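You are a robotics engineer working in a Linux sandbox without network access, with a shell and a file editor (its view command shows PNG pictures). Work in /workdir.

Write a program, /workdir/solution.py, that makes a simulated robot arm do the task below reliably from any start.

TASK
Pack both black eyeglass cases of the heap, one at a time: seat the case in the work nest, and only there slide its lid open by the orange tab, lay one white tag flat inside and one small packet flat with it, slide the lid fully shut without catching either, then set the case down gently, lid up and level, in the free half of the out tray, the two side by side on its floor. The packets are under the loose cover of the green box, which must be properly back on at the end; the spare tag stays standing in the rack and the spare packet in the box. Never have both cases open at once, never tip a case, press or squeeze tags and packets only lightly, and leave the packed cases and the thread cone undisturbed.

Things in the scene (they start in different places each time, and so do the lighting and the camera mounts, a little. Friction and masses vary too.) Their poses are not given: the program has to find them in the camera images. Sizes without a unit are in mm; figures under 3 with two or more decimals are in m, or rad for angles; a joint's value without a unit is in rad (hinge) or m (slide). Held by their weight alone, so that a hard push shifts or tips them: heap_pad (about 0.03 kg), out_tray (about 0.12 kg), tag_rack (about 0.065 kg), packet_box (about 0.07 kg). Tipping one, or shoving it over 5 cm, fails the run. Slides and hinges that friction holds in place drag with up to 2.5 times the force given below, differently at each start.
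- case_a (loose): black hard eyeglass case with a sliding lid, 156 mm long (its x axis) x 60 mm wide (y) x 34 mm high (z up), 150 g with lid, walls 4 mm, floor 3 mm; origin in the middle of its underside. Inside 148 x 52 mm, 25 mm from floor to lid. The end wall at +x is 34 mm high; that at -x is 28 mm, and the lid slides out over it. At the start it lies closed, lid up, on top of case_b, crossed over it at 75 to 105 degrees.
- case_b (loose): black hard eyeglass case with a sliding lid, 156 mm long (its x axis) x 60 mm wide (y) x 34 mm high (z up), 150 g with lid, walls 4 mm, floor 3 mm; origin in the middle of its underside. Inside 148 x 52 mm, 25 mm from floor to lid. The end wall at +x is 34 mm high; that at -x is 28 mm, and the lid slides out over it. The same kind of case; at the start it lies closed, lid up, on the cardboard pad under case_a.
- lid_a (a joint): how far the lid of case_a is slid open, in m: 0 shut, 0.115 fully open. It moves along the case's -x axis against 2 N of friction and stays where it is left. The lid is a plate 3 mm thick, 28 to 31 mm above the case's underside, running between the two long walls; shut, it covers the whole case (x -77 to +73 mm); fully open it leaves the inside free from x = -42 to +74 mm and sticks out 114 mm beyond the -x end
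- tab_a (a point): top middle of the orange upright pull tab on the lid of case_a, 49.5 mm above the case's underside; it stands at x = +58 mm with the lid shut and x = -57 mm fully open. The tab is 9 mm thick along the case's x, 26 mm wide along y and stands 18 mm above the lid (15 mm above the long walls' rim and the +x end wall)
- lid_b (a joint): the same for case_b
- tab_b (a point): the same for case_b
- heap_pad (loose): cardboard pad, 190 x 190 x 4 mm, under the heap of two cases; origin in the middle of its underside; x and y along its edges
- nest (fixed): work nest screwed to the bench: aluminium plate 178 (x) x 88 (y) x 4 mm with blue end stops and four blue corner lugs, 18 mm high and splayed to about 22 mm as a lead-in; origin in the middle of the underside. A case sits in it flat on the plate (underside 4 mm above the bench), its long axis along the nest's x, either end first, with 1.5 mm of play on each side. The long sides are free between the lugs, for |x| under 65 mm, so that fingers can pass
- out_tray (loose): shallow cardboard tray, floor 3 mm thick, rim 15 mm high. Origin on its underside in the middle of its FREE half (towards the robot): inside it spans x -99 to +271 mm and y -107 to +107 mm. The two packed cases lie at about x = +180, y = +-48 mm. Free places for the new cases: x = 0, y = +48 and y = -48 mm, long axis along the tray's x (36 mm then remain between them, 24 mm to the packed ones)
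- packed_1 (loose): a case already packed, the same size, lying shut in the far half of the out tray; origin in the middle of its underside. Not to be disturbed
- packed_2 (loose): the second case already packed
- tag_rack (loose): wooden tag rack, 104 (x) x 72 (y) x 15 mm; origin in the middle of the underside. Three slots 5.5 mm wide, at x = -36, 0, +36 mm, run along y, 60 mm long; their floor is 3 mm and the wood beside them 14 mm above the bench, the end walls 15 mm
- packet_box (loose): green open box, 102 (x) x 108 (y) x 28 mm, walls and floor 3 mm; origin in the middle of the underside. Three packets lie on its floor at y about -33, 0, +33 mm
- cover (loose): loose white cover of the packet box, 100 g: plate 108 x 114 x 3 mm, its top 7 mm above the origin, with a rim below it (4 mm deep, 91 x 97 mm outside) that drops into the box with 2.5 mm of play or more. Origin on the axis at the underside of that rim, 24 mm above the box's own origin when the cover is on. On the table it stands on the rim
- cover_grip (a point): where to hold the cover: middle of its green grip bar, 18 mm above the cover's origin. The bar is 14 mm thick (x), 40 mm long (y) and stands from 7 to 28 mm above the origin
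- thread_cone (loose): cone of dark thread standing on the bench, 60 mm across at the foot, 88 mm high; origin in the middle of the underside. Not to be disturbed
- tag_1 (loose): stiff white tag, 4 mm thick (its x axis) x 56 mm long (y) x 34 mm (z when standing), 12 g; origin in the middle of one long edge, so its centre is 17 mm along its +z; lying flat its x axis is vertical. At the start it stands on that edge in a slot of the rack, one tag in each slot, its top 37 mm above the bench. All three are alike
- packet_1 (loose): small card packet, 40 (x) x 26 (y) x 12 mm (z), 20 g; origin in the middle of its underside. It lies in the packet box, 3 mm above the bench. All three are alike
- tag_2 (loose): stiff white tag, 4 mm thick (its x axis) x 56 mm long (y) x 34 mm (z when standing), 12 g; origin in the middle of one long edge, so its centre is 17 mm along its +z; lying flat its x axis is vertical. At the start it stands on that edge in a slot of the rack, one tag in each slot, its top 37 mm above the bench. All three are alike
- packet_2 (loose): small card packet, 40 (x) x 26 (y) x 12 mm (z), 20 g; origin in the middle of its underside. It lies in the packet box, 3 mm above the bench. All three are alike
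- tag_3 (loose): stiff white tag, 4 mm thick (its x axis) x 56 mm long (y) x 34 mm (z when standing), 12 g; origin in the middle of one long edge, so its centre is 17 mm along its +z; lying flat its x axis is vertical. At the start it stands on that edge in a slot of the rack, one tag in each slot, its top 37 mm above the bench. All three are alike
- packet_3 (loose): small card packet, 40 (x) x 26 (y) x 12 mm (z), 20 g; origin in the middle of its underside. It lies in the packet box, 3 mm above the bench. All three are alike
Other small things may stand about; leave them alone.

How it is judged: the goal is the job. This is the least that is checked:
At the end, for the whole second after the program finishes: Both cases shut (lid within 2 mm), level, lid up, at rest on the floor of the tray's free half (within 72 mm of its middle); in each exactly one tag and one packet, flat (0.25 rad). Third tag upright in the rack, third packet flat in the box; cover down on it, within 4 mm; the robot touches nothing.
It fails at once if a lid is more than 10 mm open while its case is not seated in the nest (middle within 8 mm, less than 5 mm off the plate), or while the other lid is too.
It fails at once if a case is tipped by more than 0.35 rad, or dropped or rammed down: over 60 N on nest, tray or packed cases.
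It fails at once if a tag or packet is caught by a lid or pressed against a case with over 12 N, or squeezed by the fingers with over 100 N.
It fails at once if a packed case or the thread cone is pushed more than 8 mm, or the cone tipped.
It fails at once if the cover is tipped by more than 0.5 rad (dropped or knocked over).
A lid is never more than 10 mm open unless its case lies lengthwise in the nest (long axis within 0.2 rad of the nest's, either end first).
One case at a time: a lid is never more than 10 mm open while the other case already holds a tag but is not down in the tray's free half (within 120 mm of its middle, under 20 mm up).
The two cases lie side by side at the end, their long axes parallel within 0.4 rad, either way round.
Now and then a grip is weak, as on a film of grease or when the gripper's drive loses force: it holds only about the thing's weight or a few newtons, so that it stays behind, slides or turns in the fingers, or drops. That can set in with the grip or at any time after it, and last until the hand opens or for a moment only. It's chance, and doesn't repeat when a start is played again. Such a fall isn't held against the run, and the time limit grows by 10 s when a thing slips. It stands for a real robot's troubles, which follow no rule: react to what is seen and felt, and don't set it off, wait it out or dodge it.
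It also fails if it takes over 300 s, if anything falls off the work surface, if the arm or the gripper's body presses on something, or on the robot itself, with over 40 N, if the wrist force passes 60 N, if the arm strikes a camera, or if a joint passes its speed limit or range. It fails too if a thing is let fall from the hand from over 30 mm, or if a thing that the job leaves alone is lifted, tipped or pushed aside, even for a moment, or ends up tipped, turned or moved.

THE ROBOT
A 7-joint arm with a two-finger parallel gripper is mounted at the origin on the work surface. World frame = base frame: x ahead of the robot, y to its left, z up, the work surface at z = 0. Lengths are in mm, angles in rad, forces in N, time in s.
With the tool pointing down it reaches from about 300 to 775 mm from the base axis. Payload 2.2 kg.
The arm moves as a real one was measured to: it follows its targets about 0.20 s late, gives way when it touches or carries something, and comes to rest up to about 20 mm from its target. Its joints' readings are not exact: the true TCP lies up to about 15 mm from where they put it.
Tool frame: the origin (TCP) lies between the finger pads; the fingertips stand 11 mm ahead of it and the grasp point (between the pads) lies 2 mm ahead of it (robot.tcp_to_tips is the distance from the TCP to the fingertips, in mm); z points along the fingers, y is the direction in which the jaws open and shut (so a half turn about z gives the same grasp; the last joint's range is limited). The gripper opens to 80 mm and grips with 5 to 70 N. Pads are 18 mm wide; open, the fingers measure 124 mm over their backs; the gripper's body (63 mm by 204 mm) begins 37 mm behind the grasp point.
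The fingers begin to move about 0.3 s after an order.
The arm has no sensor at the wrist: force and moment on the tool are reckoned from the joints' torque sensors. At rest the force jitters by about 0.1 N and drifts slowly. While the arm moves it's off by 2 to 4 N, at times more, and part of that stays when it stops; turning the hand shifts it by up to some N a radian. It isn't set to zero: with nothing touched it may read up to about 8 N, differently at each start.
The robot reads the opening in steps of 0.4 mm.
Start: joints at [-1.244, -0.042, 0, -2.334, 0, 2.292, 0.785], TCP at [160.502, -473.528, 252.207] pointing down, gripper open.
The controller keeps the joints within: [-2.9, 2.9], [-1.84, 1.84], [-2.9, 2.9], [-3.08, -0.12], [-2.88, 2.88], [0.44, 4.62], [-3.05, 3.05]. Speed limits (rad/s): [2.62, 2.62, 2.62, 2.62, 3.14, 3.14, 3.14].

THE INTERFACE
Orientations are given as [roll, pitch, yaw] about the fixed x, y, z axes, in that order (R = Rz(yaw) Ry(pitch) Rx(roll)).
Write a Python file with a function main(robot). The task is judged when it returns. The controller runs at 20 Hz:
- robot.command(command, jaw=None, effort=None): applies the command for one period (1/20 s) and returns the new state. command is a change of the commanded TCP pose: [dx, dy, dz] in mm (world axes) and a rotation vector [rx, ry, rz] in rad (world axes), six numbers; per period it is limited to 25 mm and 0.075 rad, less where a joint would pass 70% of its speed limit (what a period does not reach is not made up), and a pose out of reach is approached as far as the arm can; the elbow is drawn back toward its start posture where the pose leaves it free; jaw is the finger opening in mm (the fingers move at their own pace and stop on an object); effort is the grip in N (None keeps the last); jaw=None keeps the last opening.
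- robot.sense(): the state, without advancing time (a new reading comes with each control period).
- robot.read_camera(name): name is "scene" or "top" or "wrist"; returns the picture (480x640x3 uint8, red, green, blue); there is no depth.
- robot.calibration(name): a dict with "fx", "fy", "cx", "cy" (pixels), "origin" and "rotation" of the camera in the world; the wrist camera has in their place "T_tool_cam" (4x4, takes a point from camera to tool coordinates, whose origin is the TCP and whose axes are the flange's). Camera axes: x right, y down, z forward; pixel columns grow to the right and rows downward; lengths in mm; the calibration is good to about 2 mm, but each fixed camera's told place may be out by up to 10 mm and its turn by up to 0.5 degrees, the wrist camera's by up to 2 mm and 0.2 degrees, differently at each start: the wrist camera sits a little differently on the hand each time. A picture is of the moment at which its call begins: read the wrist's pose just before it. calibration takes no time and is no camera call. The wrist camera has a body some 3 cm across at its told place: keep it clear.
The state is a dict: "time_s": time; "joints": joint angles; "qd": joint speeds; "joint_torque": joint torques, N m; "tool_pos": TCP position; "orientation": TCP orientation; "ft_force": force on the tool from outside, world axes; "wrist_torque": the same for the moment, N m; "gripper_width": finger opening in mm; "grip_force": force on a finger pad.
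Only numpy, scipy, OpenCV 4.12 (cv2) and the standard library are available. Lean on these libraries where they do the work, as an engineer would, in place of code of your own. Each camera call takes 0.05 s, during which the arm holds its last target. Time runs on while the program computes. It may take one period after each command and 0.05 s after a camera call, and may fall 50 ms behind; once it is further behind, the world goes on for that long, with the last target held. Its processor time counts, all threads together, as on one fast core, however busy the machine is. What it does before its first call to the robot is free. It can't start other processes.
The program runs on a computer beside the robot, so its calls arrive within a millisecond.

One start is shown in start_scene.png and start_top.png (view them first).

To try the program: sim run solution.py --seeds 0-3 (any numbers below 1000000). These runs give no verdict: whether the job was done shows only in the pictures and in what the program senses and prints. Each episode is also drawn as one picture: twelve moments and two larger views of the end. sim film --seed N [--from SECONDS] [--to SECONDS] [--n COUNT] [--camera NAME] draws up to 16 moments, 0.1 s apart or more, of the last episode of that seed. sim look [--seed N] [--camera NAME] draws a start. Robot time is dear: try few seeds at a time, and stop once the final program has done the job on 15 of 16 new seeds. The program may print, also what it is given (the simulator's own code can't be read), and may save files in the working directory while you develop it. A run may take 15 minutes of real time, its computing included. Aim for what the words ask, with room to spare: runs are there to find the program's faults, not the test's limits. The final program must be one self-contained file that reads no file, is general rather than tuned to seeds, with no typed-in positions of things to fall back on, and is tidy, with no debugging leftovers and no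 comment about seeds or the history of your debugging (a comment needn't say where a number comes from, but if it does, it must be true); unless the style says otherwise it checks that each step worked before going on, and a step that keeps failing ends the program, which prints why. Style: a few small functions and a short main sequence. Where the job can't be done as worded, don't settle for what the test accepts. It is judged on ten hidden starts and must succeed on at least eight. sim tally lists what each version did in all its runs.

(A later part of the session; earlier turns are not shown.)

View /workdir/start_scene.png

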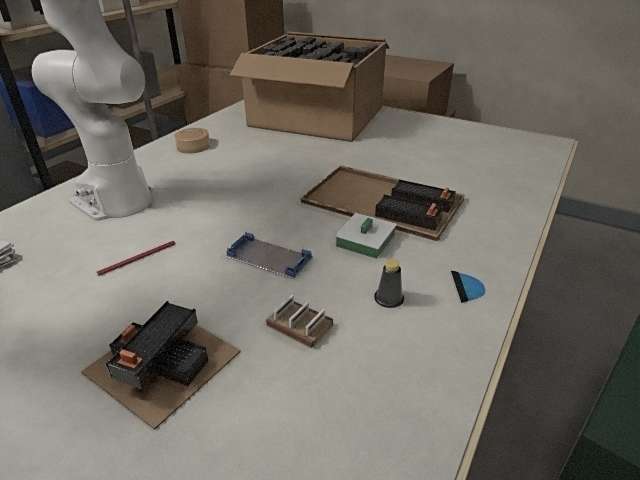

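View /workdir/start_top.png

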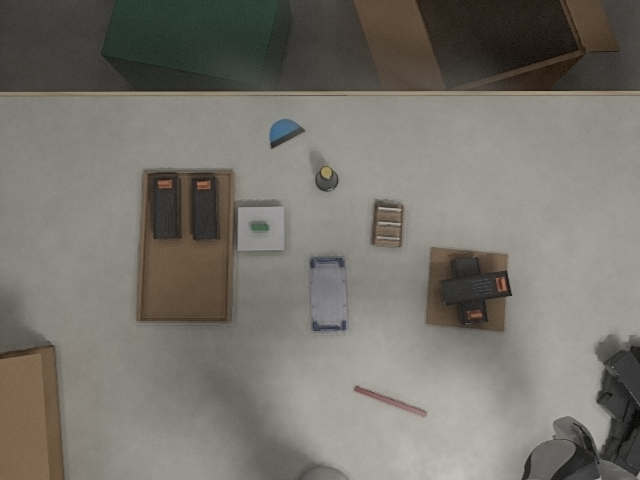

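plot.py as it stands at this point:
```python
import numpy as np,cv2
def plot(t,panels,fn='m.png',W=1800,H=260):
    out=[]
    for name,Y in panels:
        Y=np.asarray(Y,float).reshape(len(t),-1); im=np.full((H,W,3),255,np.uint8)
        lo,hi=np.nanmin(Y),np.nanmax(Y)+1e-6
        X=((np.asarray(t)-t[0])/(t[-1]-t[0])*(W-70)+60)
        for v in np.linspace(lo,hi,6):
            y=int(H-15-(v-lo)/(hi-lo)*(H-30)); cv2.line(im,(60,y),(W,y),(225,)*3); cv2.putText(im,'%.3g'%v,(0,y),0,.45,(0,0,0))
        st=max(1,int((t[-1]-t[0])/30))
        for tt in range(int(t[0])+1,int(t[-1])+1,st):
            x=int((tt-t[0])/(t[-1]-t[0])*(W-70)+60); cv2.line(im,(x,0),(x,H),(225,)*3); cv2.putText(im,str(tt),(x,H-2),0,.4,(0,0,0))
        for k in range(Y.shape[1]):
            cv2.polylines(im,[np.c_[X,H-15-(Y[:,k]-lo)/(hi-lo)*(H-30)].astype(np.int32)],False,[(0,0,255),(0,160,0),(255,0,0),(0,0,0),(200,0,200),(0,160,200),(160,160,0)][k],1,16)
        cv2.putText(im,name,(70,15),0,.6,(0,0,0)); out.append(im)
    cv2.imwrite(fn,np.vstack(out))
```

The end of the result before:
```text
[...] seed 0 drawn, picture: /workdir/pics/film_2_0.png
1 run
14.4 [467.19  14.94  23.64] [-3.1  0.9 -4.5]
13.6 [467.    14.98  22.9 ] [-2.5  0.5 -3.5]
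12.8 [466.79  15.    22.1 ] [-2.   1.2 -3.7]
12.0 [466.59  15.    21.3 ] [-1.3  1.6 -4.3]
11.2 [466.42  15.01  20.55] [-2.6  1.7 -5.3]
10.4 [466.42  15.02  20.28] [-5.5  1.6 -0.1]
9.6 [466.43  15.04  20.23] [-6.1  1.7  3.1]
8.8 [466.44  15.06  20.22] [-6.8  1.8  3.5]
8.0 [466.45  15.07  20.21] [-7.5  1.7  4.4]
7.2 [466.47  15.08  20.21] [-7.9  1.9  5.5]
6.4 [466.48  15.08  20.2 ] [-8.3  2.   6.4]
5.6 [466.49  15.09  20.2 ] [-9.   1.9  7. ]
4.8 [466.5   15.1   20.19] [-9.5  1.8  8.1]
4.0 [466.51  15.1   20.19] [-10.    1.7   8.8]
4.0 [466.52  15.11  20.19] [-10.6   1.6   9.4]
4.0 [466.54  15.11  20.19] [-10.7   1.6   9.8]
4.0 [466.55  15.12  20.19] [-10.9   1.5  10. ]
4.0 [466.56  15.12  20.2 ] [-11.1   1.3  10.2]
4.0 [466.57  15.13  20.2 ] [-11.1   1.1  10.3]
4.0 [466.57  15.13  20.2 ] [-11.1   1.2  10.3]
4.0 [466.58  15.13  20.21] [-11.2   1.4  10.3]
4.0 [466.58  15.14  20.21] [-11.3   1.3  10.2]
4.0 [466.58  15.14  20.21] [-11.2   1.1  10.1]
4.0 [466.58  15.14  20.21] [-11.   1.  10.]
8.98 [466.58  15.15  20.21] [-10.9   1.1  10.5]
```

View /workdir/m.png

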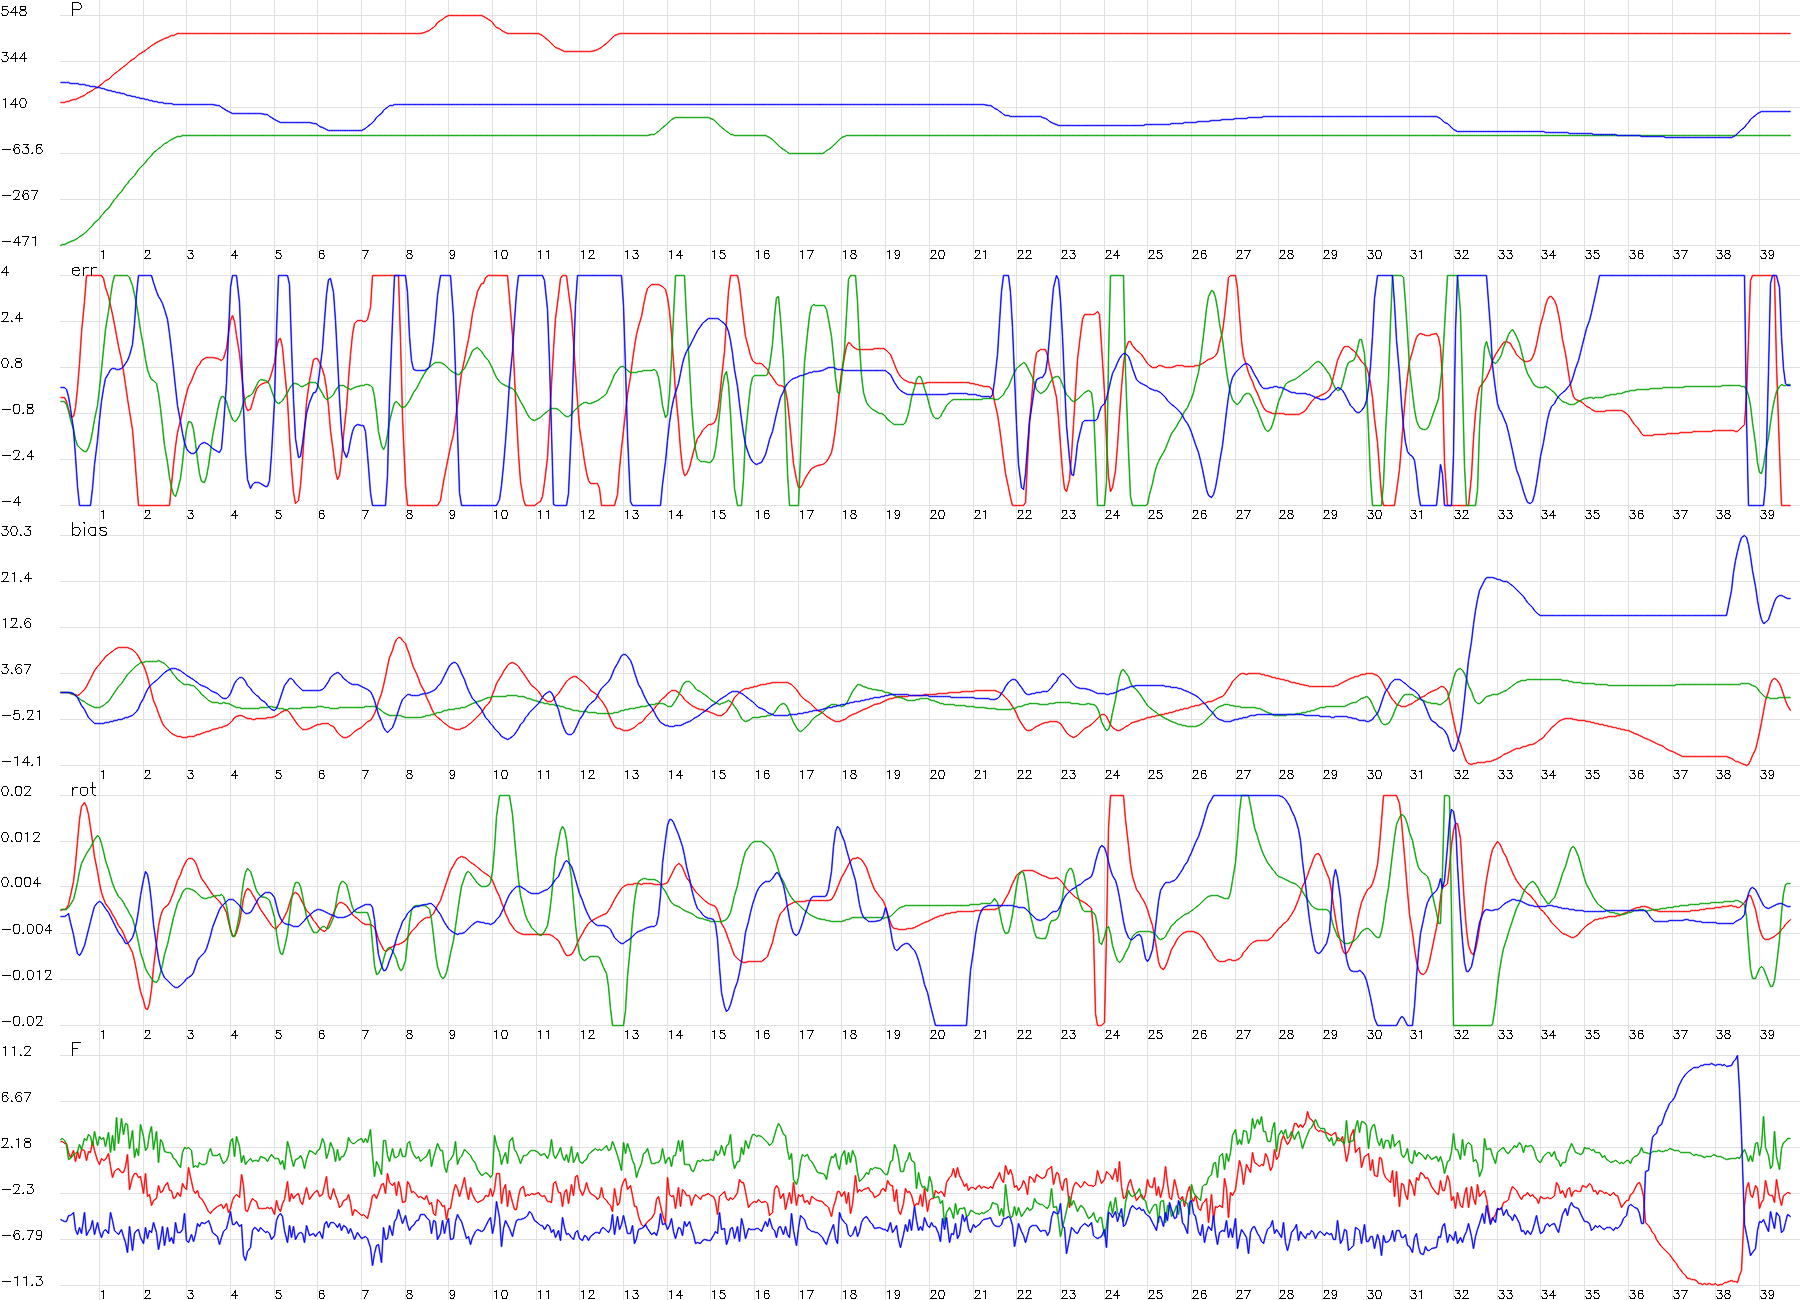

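```bash
cd /workdir; cat > kin.py <<'E'
import numpy as np
from scipy.spatial.transform import Rotation as Ro
DH=[(0,333,0),(0,0,-1),(0,316,1),(82.5,0,1),(-82.5,384,-1),(0,0,1),(88,0,1)]
def fk(q,tool=210.4):
    T=np.eye(4);ax=[]
    for (a,d,k),t in zip(DH,q):
        ca,sa=(1,0) if k==0 else (0,k); c,s=np.cos(t),np.sin(t)
        T=T@np.array([[c,-s,0,a],[s*ca,c*ca,-sa,-d*sa],[s*sa,c*sa,ca,d*ca],[0,0,0,1]]);ax.append((T[:3,2],T[:3,3]))
    p=T[:3,3]+T[:3,2]*tool; R=T[:3,:3]@Ro.from_euler('z',-np.pi/4).as_matrix()
    return p,R,np.array([np.r_[np.cross(z,p-o),z] for z,o in ax]).T
E
cat > an.py <<'E'
import pickle,numpy as np
from plot import plot
from kin import *
np.set_printoptions(precision=3,suppress=True,linewidth=160)
c,t,l,s=pickle.load(open('d/p2.pk','rb'))
for a in l[::200]:
    p,R,J=fk(a[2]['joints']);print(p-a[2]['tool_pos'],(Ro.from_matrix(R)*Ro.from_euler('xyz',a[2]['orientation']).inv()).as_rotvec())
l=l[40:480]
T=np.array([a[2]['time_s'] for a in l]);Q=np.array([a[2]['joints'] for a in l])
E=[];S=[]
for a in l:
    sp=a[0]-a[3][:3];sR=Ro.from_rotvec(-a[3][3:])*Ro.from_rotvec(a[1])
    q=a[2]['joints'].copy()
    for i in range(3):
        p,R,J=fk(q); k=[0,1,3,4,5,6]
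        q[k]+=np.linalg.solve(J[:,k],np.r_[sp-p,(sR*Ro.from_matrix(R).inv()).as_rotvec()])
    S.append(q)
S=np.array(S)
plot(T,[(f'q{j+1} cmd,meas',np.c_[S[:,j],Q[:,j]]) for j in (1,3)]+[('err 2,4,6 delayed',(np.vstack([S[:1]]*3+[S[:-3]])-Q)[:,[1,3,5]].clip(-.025,.025)),('qd 246',np.array([a[2]['qd'] for a in l])[:,[1,3,5]].clip(-.05,.05)),('err 1,5',(np.vstack([S[:1]]*3+[S[:-3]])-Q)[:,[0,4]].clip(-.03,.03)),('qd 1357',np.array([a[2]['qd'] for a in l])[:,[0,2,4,6]].clip(-.05,.05))])
E
python3 an.py
```

View /workdir/m.png

```text
[-0.005  0.016 -2.2  ] [ 0. -0.  0.]
[-0.045 -0.005 -2.2  ] [0. 0. 0.]
[-0.002 -0.001 -2.2  ] [0. 0. 0.]
[ 1.022 -0.03  -1.948] [-0.  0.  0.]
```

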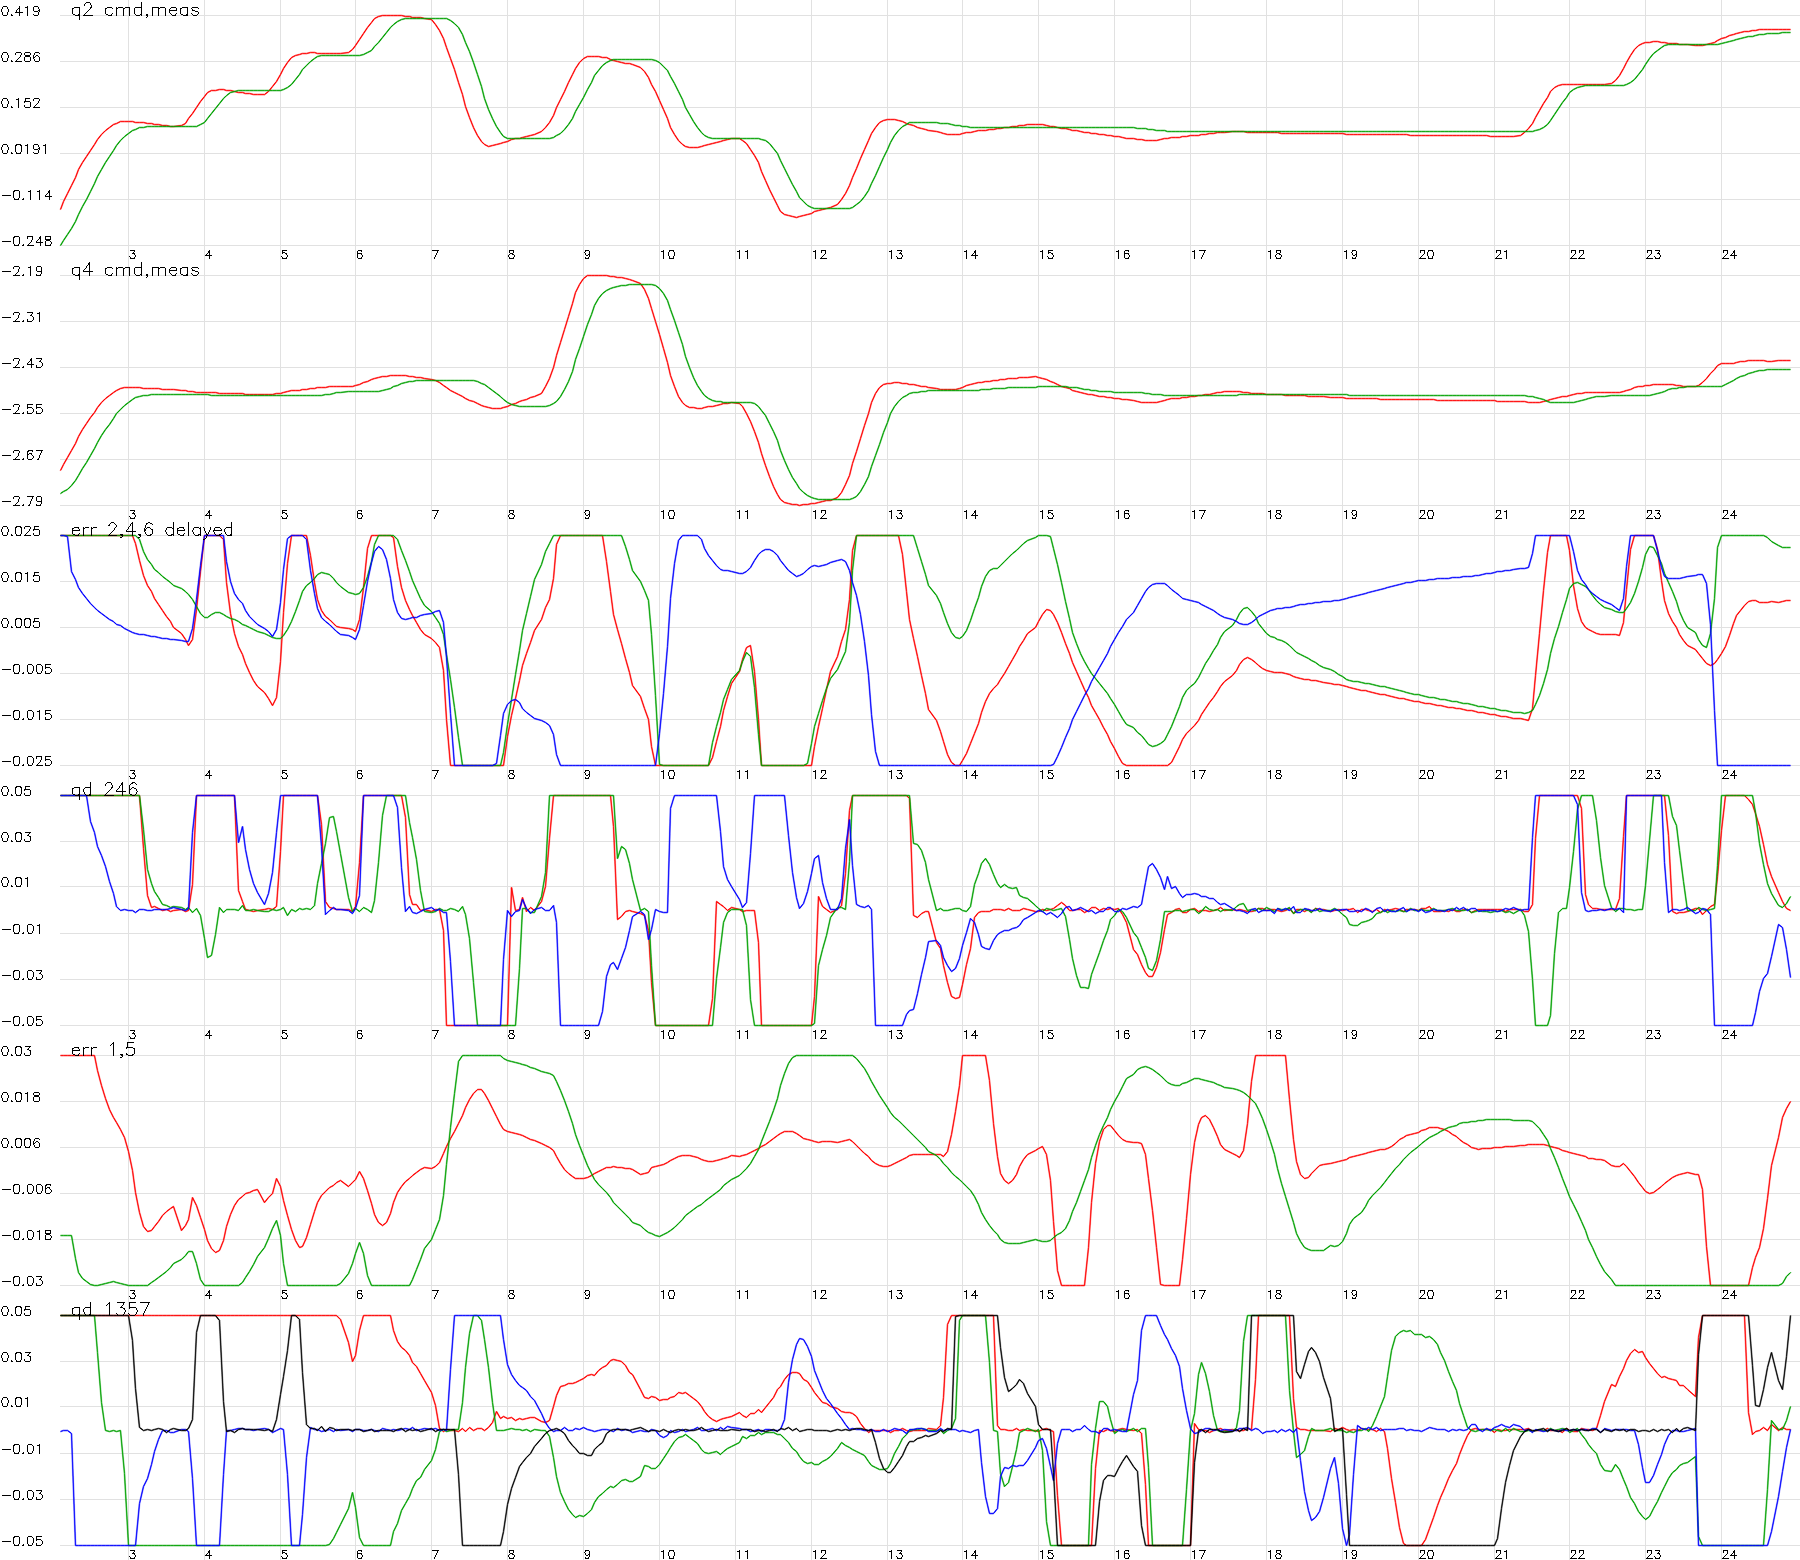

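```bash
cd /workdir; sed -i 's/210.4/208.2/' kin.py; cat > an.py <<'E'
import pickle,numpy as np
from plot import plot
from kin import *
np.set_printoptions(precision=4,suppress=True,linewidth=160)
q0=np.array([-1.244, -0.042, 0, -2.334, 0, 2.292, 0.785])
def cmds(fn,k,n):
    c,t,l,s=pickle.load(open(fn,'rb')); l=l[:n]
    q=q0.copy();S=[];p0,R0,_=fk(q0);off=None;T=[];last=0
    for a in l:
        b=a[3] if len(a)>3 else np.zeros(6)
        sp=a[0]-b[:3];sR=Ro.from_rotvec(-b[3:])*Ro.from_rotvec(a[1])
        sp=sp+p0-np.array([159.876,-471.681,248.937]); sR=sR*Ro.from_euler('xyz',[3.1416,.007,-1.244]).inv()*Ro.from_matrix(R0)
        p,R,J=fk(q);J[:3]/=1000; q=q+k*(np.eye(7)-np.linalg.pinv(J)@J)@(q0-q)
        for i in range(2):
            p,R,J=fk(q); q=q+np.linalg.pinv(J)@np.r_[sp-p,(sR*Ro.from_matrix(R).inv()).as_rotvec()]
        S.append(q)
    T=np.array([a[2]['time_s'] for a in l]);Q=np.array([a[2]['joints'] for a in l]);V=np.array([a[2]['qd'] for a in l])
    return T,np.array(S),Q,V
for k in (.01,.02,.03,.05,.1):
    T,S,Q,V=cmds('d/p1.pk',k,900);print(k,np.std(S[:-4]-Q[4:],axis=0))
import sys
k=float(sys.argv[1])
D=[cmds('d/p1.pk',k,900),cmds('d/p2.pk',k,580)]
for d in (.05,.075,.1):
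  print('delay',d)
  for j in range(7):
    A=[];b=[]
    for T,S,Q,V in D:
        e=np.interp(T-d,T,S[:,j])-Q[:,j];m=(abs(V[:,j])>.01)&(abs(V[:,j])<.5);acc=np.gradient(V[:,j],T)
        A.append(np.c_[np.sign(V[:,j]),V[:,j],acc,np.ones(len(T))][m]);b.append(e[m])
    A=np.vstack(A);b=np.concatenate(b);x=np.linalg.lstsq(A,b,rcond=None)[0];print(j+1,x,np.std(A@x-b))
T,S,Q,V=D[1]
plot(T,[(f'{j+1}',np.c_[(np.interp(T-.075,T,S[:,j])-Q[:,j]-.12*V[:,j]).clip(-.04,.04),(V[:,j]*.5).clip(-.005,.005)]) for j in range(7)],H=210)
E
python3 an.py .03
```

View /workdir/m.png

```text
0.01 [0.2068 0.0328 0.1929 0.019  0.1339 0.03   0.0926]
0.02 [0.2064 0.0316 0.1921 0.019  0.1313 0.0293 0.0911]
0.03 [0.2076 0.031  0.193  0.0189 0.1306 0.0289 0.0909]
0.05 [0.2098 0.0304 0.1947 0.0188 0.1305 0.0285 0.091 ]
0.1 [0.2122 0.0299 0.1967 0.0187 0.1307 0.0281 0.0914]
delay 0.05
1 [ 0.0541  0.6975  0.0347 -0.5126] 0.1809702775448449
2 [0.0126 0.2372 0.011  0.0091] 0.027359307126122376
3 [ 0.0685 -1.4511  0.0381  0.4764] 0.19423998953857066
4 [0.0212 0.1801 0.0119 0.0091] 0.012573600162792659
5 [ 0.0475 -0.2632  0.0012 -0.2137] 0.17091655163362832
6 [ 0.0451  0.1098  0.012  -0.0328] 0.042944547556545525
7 [0.0343 0.0977 0.0096 0.1227] 0.10380586940857678
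delay 0.075
1 [ 0.0543  0.6754  0.0318 -0.5126] 0.18122830660933767
2 [0.0117 0.2173 0.0062 0.009 ] 0.027419761272340706
3 [ 0.0684 -1.4739  0.0363  0.4761] 0.19471513230458032
4 [0.0211 0.1563 0.0075 0.0091] 0.012597306981642499
5 [ 0.0467 -0.2926 -0.001  -0.2134] 0.17111193561115534
6 [ 0.0448  0.0892  0.0087 -0.0327] 0.04296864087310059
7 [0.0332 0.0765 0.0066 0.1225] 0.10390287069045152
delay 0.1
1 [ 0.0545  0.6534  0.0289 -0.5125] 0.1815038956060329
2 [0.0109 0.1973 0.0014 0.0089] 0.027547927815377793
3 [ 0.0682 -1.4967  0.0346  0.4758] 0.19521009857224672
4 [0.021  0.1325 0.0031 0.0091] 0.012703158286868948
5 [ 0.0458 -0.322  -0.0031 -0.2132] 0.17135386174767517
6 [ 0.0445  0.0687  0.0055 -0.0327] 0.043028787516821626
7 [0.032  0.0554 0.0036 0.1222] 0.1040363241273151
```

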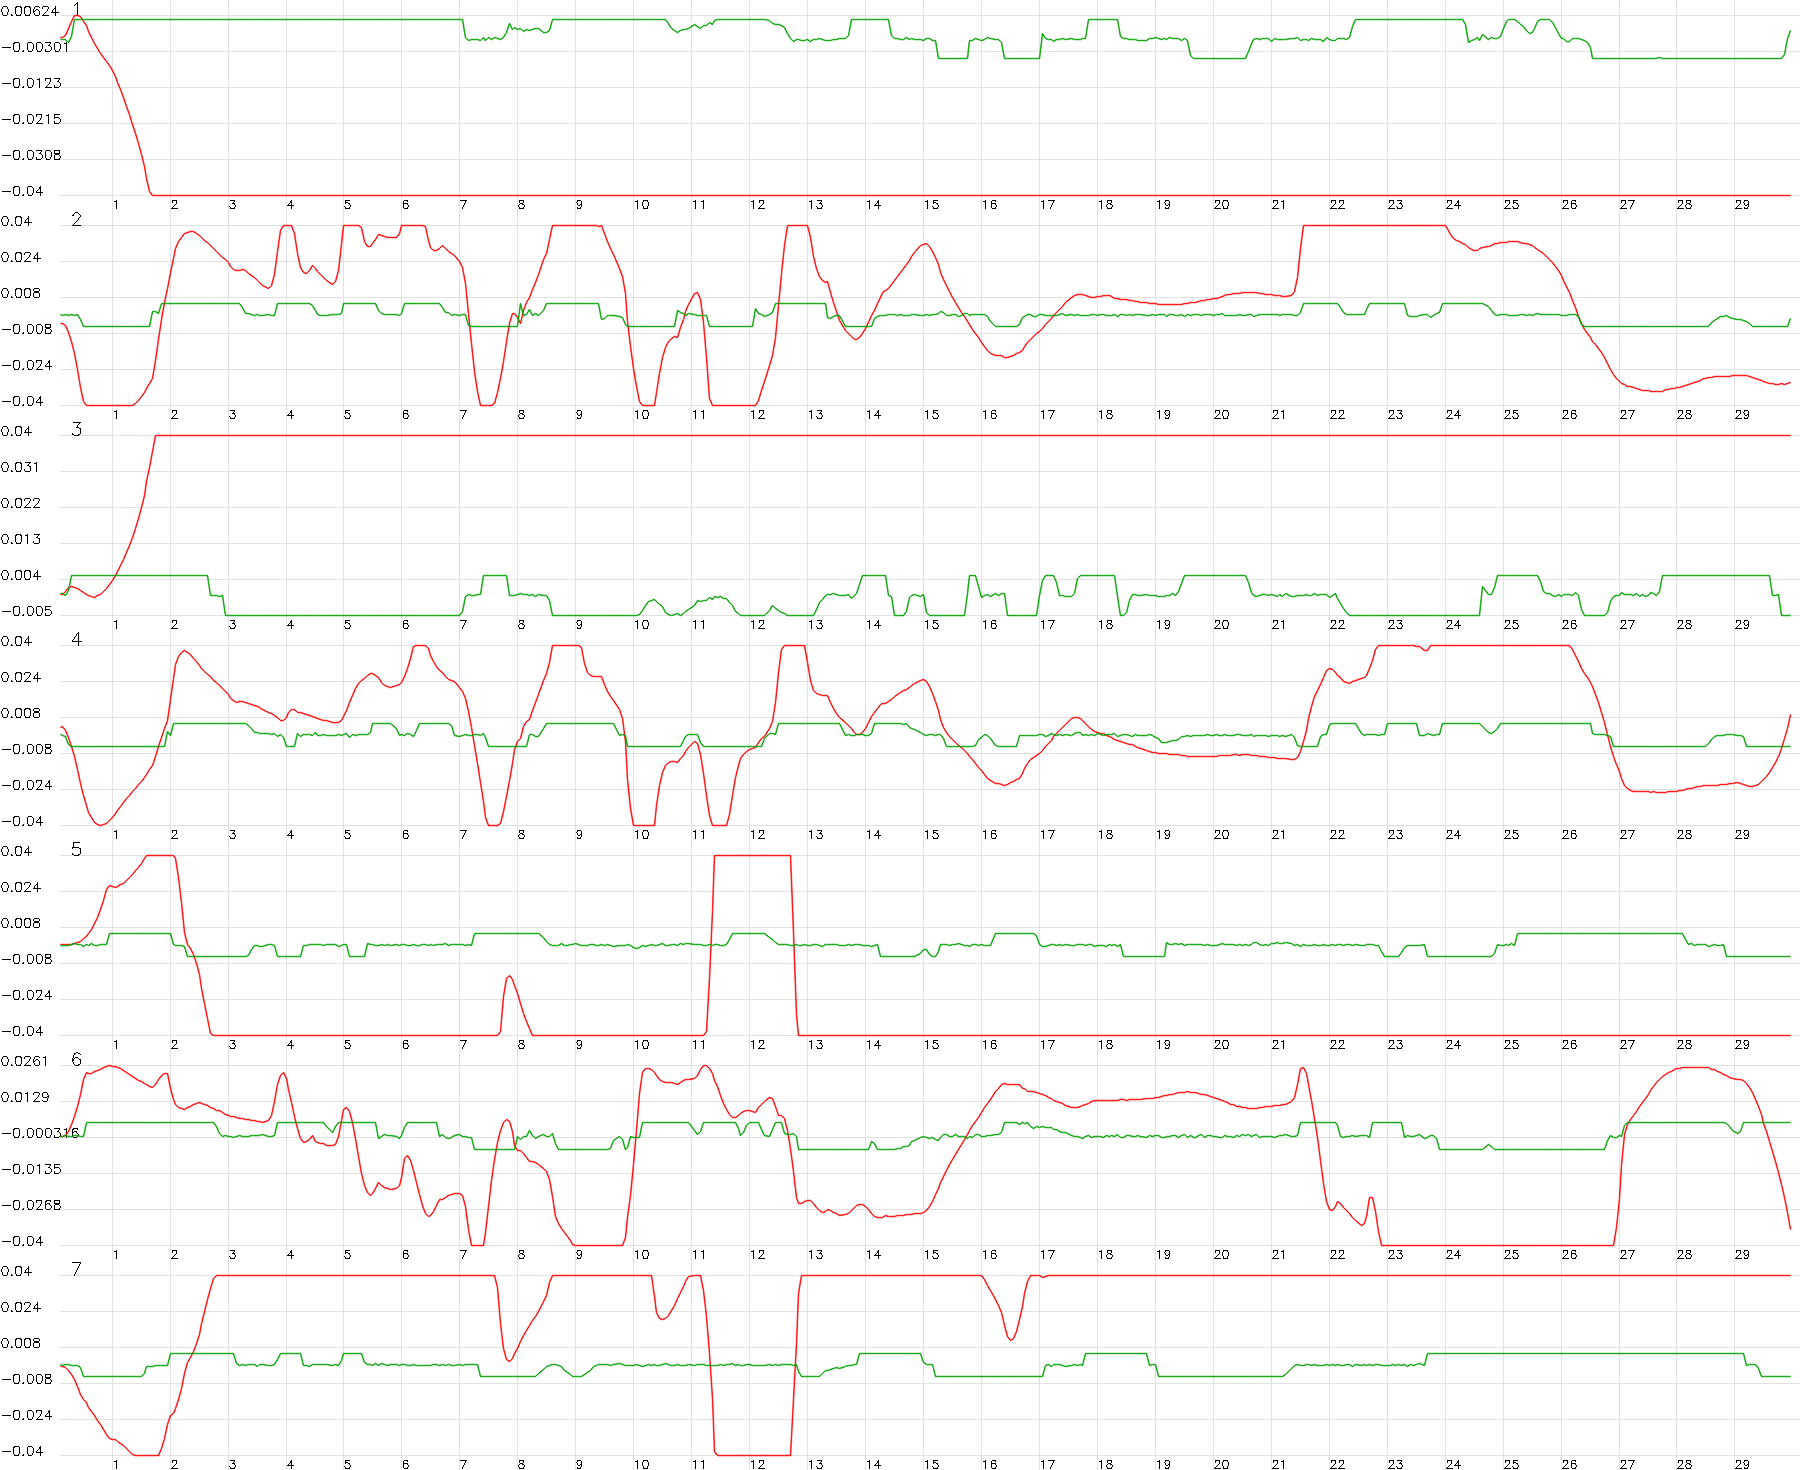

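```bash
cd /workdir; sed -i 's/@(q0-q)/@((q0-q)*np.array([0,0,1,0,0,0,0]))/; s/(.01,.02,.03,.05,.1)/(.02,.03,.04,.05,.06,.08,.1)/' an.py; python3 an.py .05
```

View /workdir/m.png

```text
0.02 [0.057  0.0193 0.0557 0.02   0.0285 0.0169 0.0258]
0.03 [0.0255 0.0195 0.0248 0.02   0.0185 0.0167 0.02  ]
0.04 [0.0168 0.0196 0.0158 0.02   0.0148 0.0166 0.0183]
0.05 [0.0286 0.0198 0.0275 0.02   0.0149 0.0166 0.0184]
0.06 [0.0407 0.0199 0.0395 0.02   0.0164 0.0165 0.0192]
0.08 [0.0585 0.02   0.057  0.02   0.0198 0.0165 0.021 ]
0.1 [0.0701 0.0201 0.0686 0.02   0.0225 0.0165 0.0224]
delay 0.05
1 [ 0.0428  0.0603  0.0104 -0.0063] 0.03495802189900628
2 [ 0.0189  0.196   0.0178 -0.0137] 0.005790105400616225
3 [ 0.0302  0.0022  0.0126 -0.0015] 0.03682212588568389
4 [0.0144 0.2019 0.0126 0.0008] 0.007323732301789597
5 [ 0.0252 -0.0307  0.0051 -0.0065] 0.02526477839727691
6 [ 0.0236  0.1379  0.0093 -0.0029] 0.0063890942918803165
7 [ 0.0252  0.1342  0.0043 -0.0011] 0.012194828804253597
delay 0.075
1 [ 0.0429  0.035   0.0074 -0.0064] 0.03496485299316087
2 [ 0.018   0.1782  0.0134 -0.0138] 0.005488954975294587
3 [ 0.0302 -0.0196  0.0094 -0.0015] 0.03679112599597792
4 [0.0142 0.1783 0.0082 0.0008] 0.007150660271165956
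5 [ 0.0253 -0.0561  0.0029 -0.0066] 0.025209569467813248
6 [ 0.0232  0.1166  0.0061 -0.0028] 0.0063896721101988916
7 [ 0.0248  0.111   0.0013 -0.0011] 0.012103438992228379
delay 0.1
1 [ 0.043   0.0098  0.0045 -0.0065] 0.03498556854157789
2 [ 0.0172  0.1603  0.0091 -0.0139] 0.005422448484188064
3 [ 0.0301 -0.0413  0.0061 -0.0015] 0.036768869717516514
4 [0.014  0.1546 0.0039 0.0008] 0.007101948870920361
5 [ 0.0254 -0.0816  0.0007 -0.0066] 0.025167365154062062
6 [ 0.0229  0.0953  0.0029 -0.0027] 0.006467927447362331
7 [ 0.0243  0.0878 -0.0017 -0.0012] 0.012073448514255314
```

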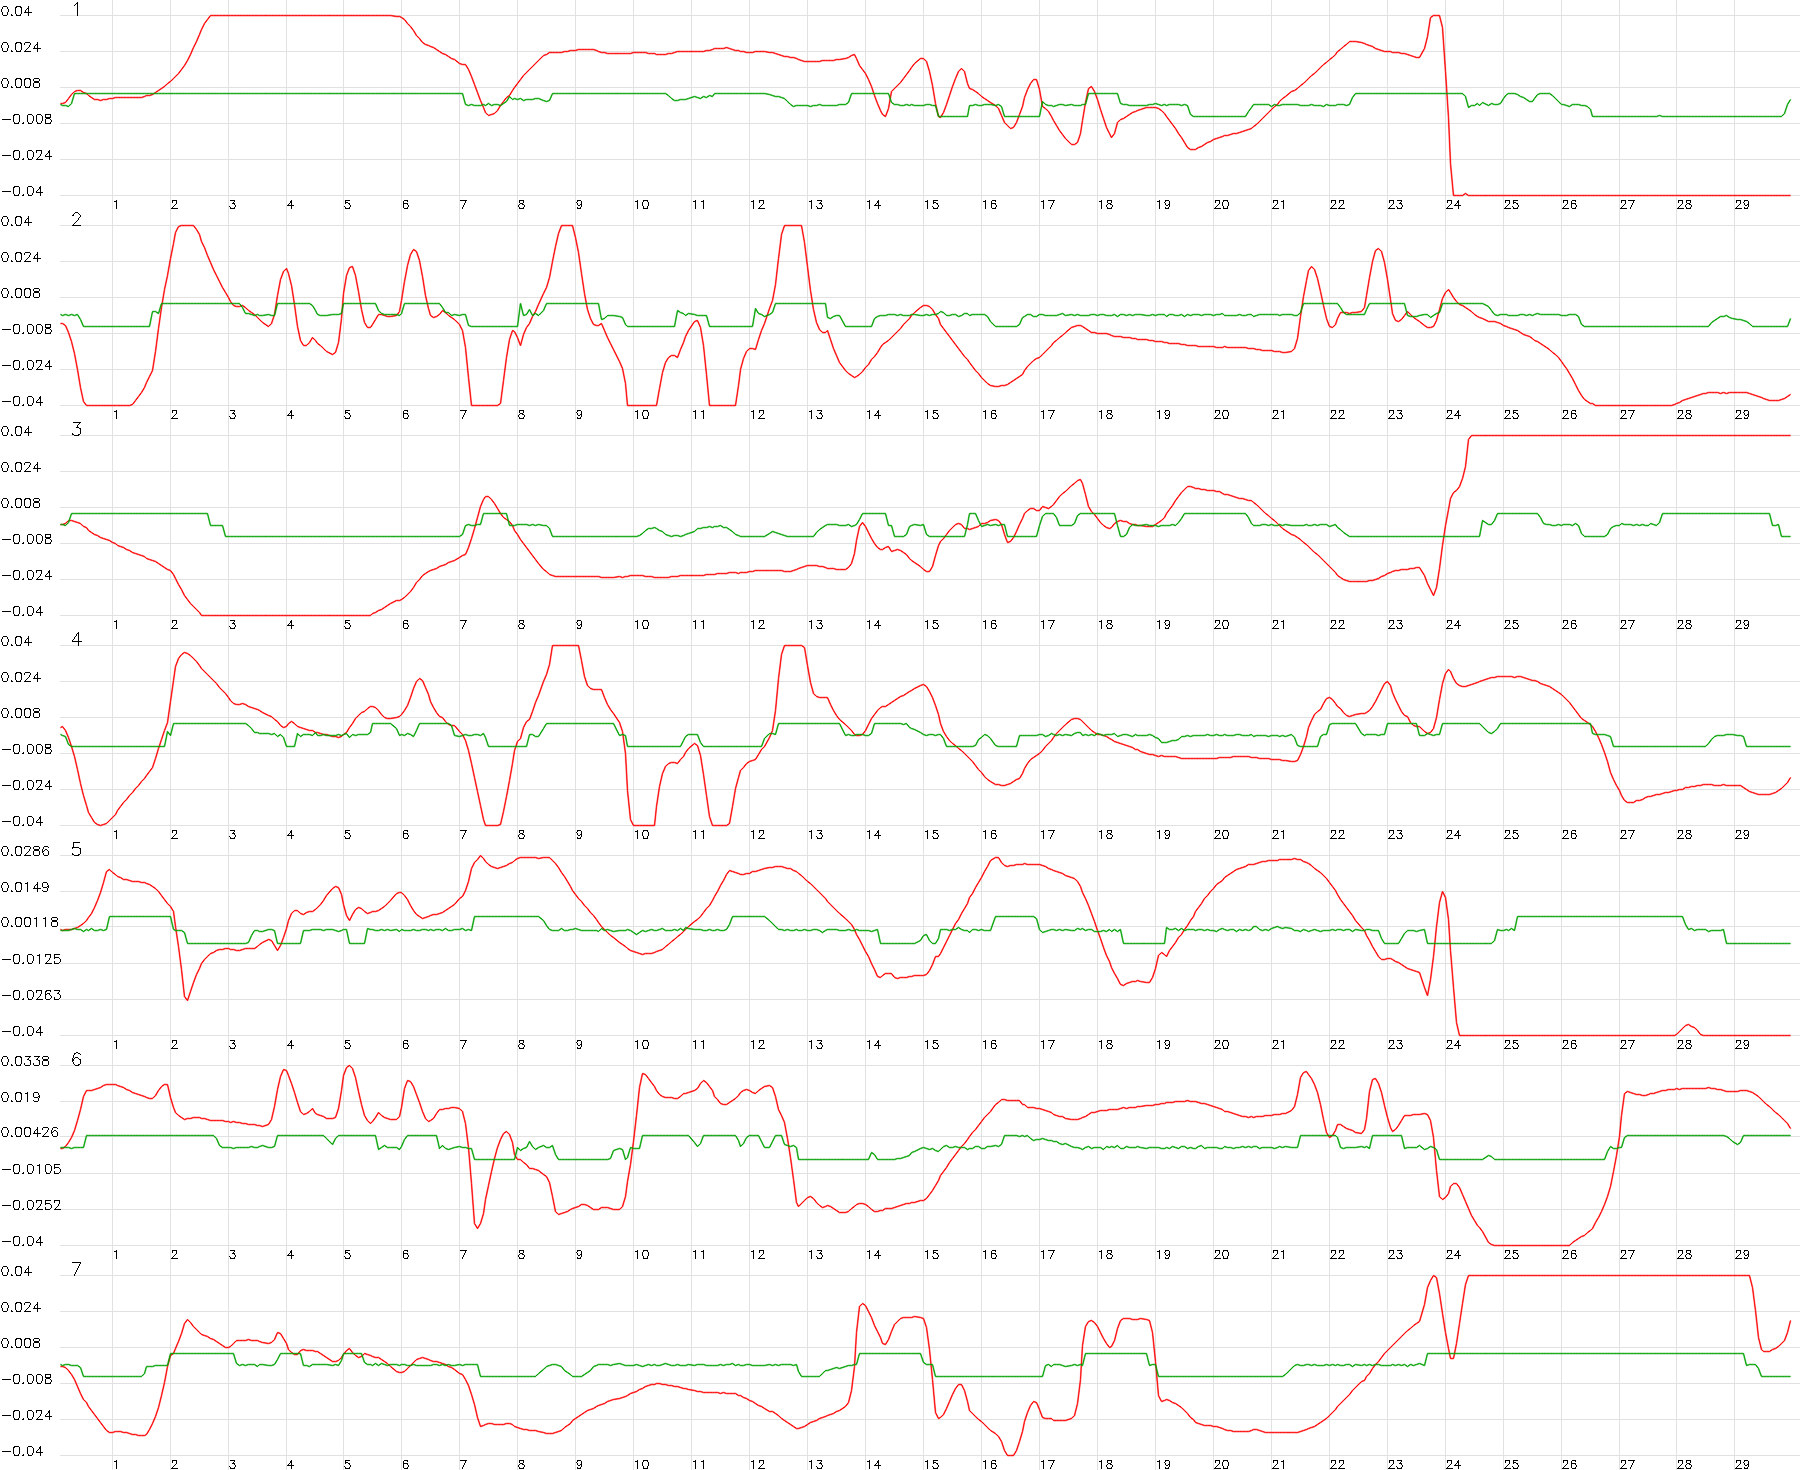

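```bash
cd /workdir; cat > an2.py <<'E'
exec(open('an.py').read().split('for k in')[0])
for k in (.033,.036,.039):
  print(k)
  D=[cmds('d/p1.pk',k,900),cmds('d/p2.pk',k,440)]
  for j in range(7):
    A=[];b=[]
    for T,S,Q,V in D:
        e=np.interp(T-.1,T,S[:,j])-Q[:,j];m=(abs(V[:,j])>.008)&(abs(V[:,j])<.3);acc=np.gradient(V[:,j],T)
        A.append(np.c_[np.sign(V[:,j]),V[:,j],acc,np.ones(len(T))][m]);b.append(e[m])
    A=np.vstack(A);b=np.concatenate(b);x=np.linalg.lstsq(A,b,rcond=None)[0];print(j+1,x,np.std(A@x-b))
im=np.full((900,1800,3),255,np.uint8)
import cv2
for j in range(7):
    ox,oy=225+450*(j%4),225+450*(j//4)
    for g in range(-4,5): cv2.line(im,(ox-200,oy+50*g),(ox+200,oy+50*g),(200,200,200) if g else (0,0,0))
    for (T,S,Q,V),c in zip([cmds('d/p1.pk',.036,900),cmds('d/p2.pk',.036,440)],((255,0,0),(0,0,255))):
        e=np.interp(T-.1,T,S[:,j])-Q[:,j]
        for a,b in zip(V[:,j],e):
            if abs(a)<.2 and abs(b)<.044: cv2.circle(im,(int(ox+a*1000),int(oy-b*5000)),1,c,-1)
cv2.imwrite('m.png',im)
E
python3 an2.py
```

View /workdir/m.png

```text
0.033
1 [ 0.0026  0.098   0.0108 -0.0082] 0.018400371388752657
2 [ 0.0161  0.1622  0.0082 -0.0126] 0.0052612991789301065
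3 [0.0039 0.0297 0.0011 0.0087] 0.019502403139288586
4 [0.0126 0.1622 0.0033 0.0016] 0.007862861341795438
5 [ 0.0211  0.0623 -0.0104 -0.0019] 0.009835185993293609
6 [ 0.0194  0.1106  0.0044 -0.0014] 0.0038271060905221838
7 [ 0.0191  0.1104 -0.003  -0.0015] 0.009757953642198365
0.036
1 [ 0.0091  0.0751  0.0088 -0.0042] 0.01387973264845691
2 [ 0.0161  0.1615  0.0083 -0.0128] 0.005245635476702086
3 [0.0082 0.0241 0.0036 0.0039] 0.015245393222642876
4 [0.0126 0.1622 0.0034 0.0016] 0.007869378193961054
5 [ 0.0208  0.065  -0.0071 -0.0002] 0.007042451099767571
6 [ 0.0193  0.111   0.0044 -0.0013] 0.003789767225463347
7 [ 0.0192  0.1102 -0.0028 -0.0024] 0.00821706891821042
0.039
1 [ 0.0149  0.0564  0.0069 -0.001 ] 0.011707894342722347
2 [ 0.0162  0.1608  0.0084 -0.0129] 0.005242186219059157
3 [ 0.0119  0.0195  0.006  -0.0001] 0.013346523795146392
4 [0.0126 0.1623 0.0034 0.0015] 0.007875238407322412
5 [ 0.0205  0.0673 -0.0042  0.0012] 0.0047849748296880735
6 [ 0.0193  0.1113  0.0043 -0.0012] 0.0037665589362585075
7 [ 0.0193  0.1101 -0.0026 -0.0032] 0.007003405692678501
```

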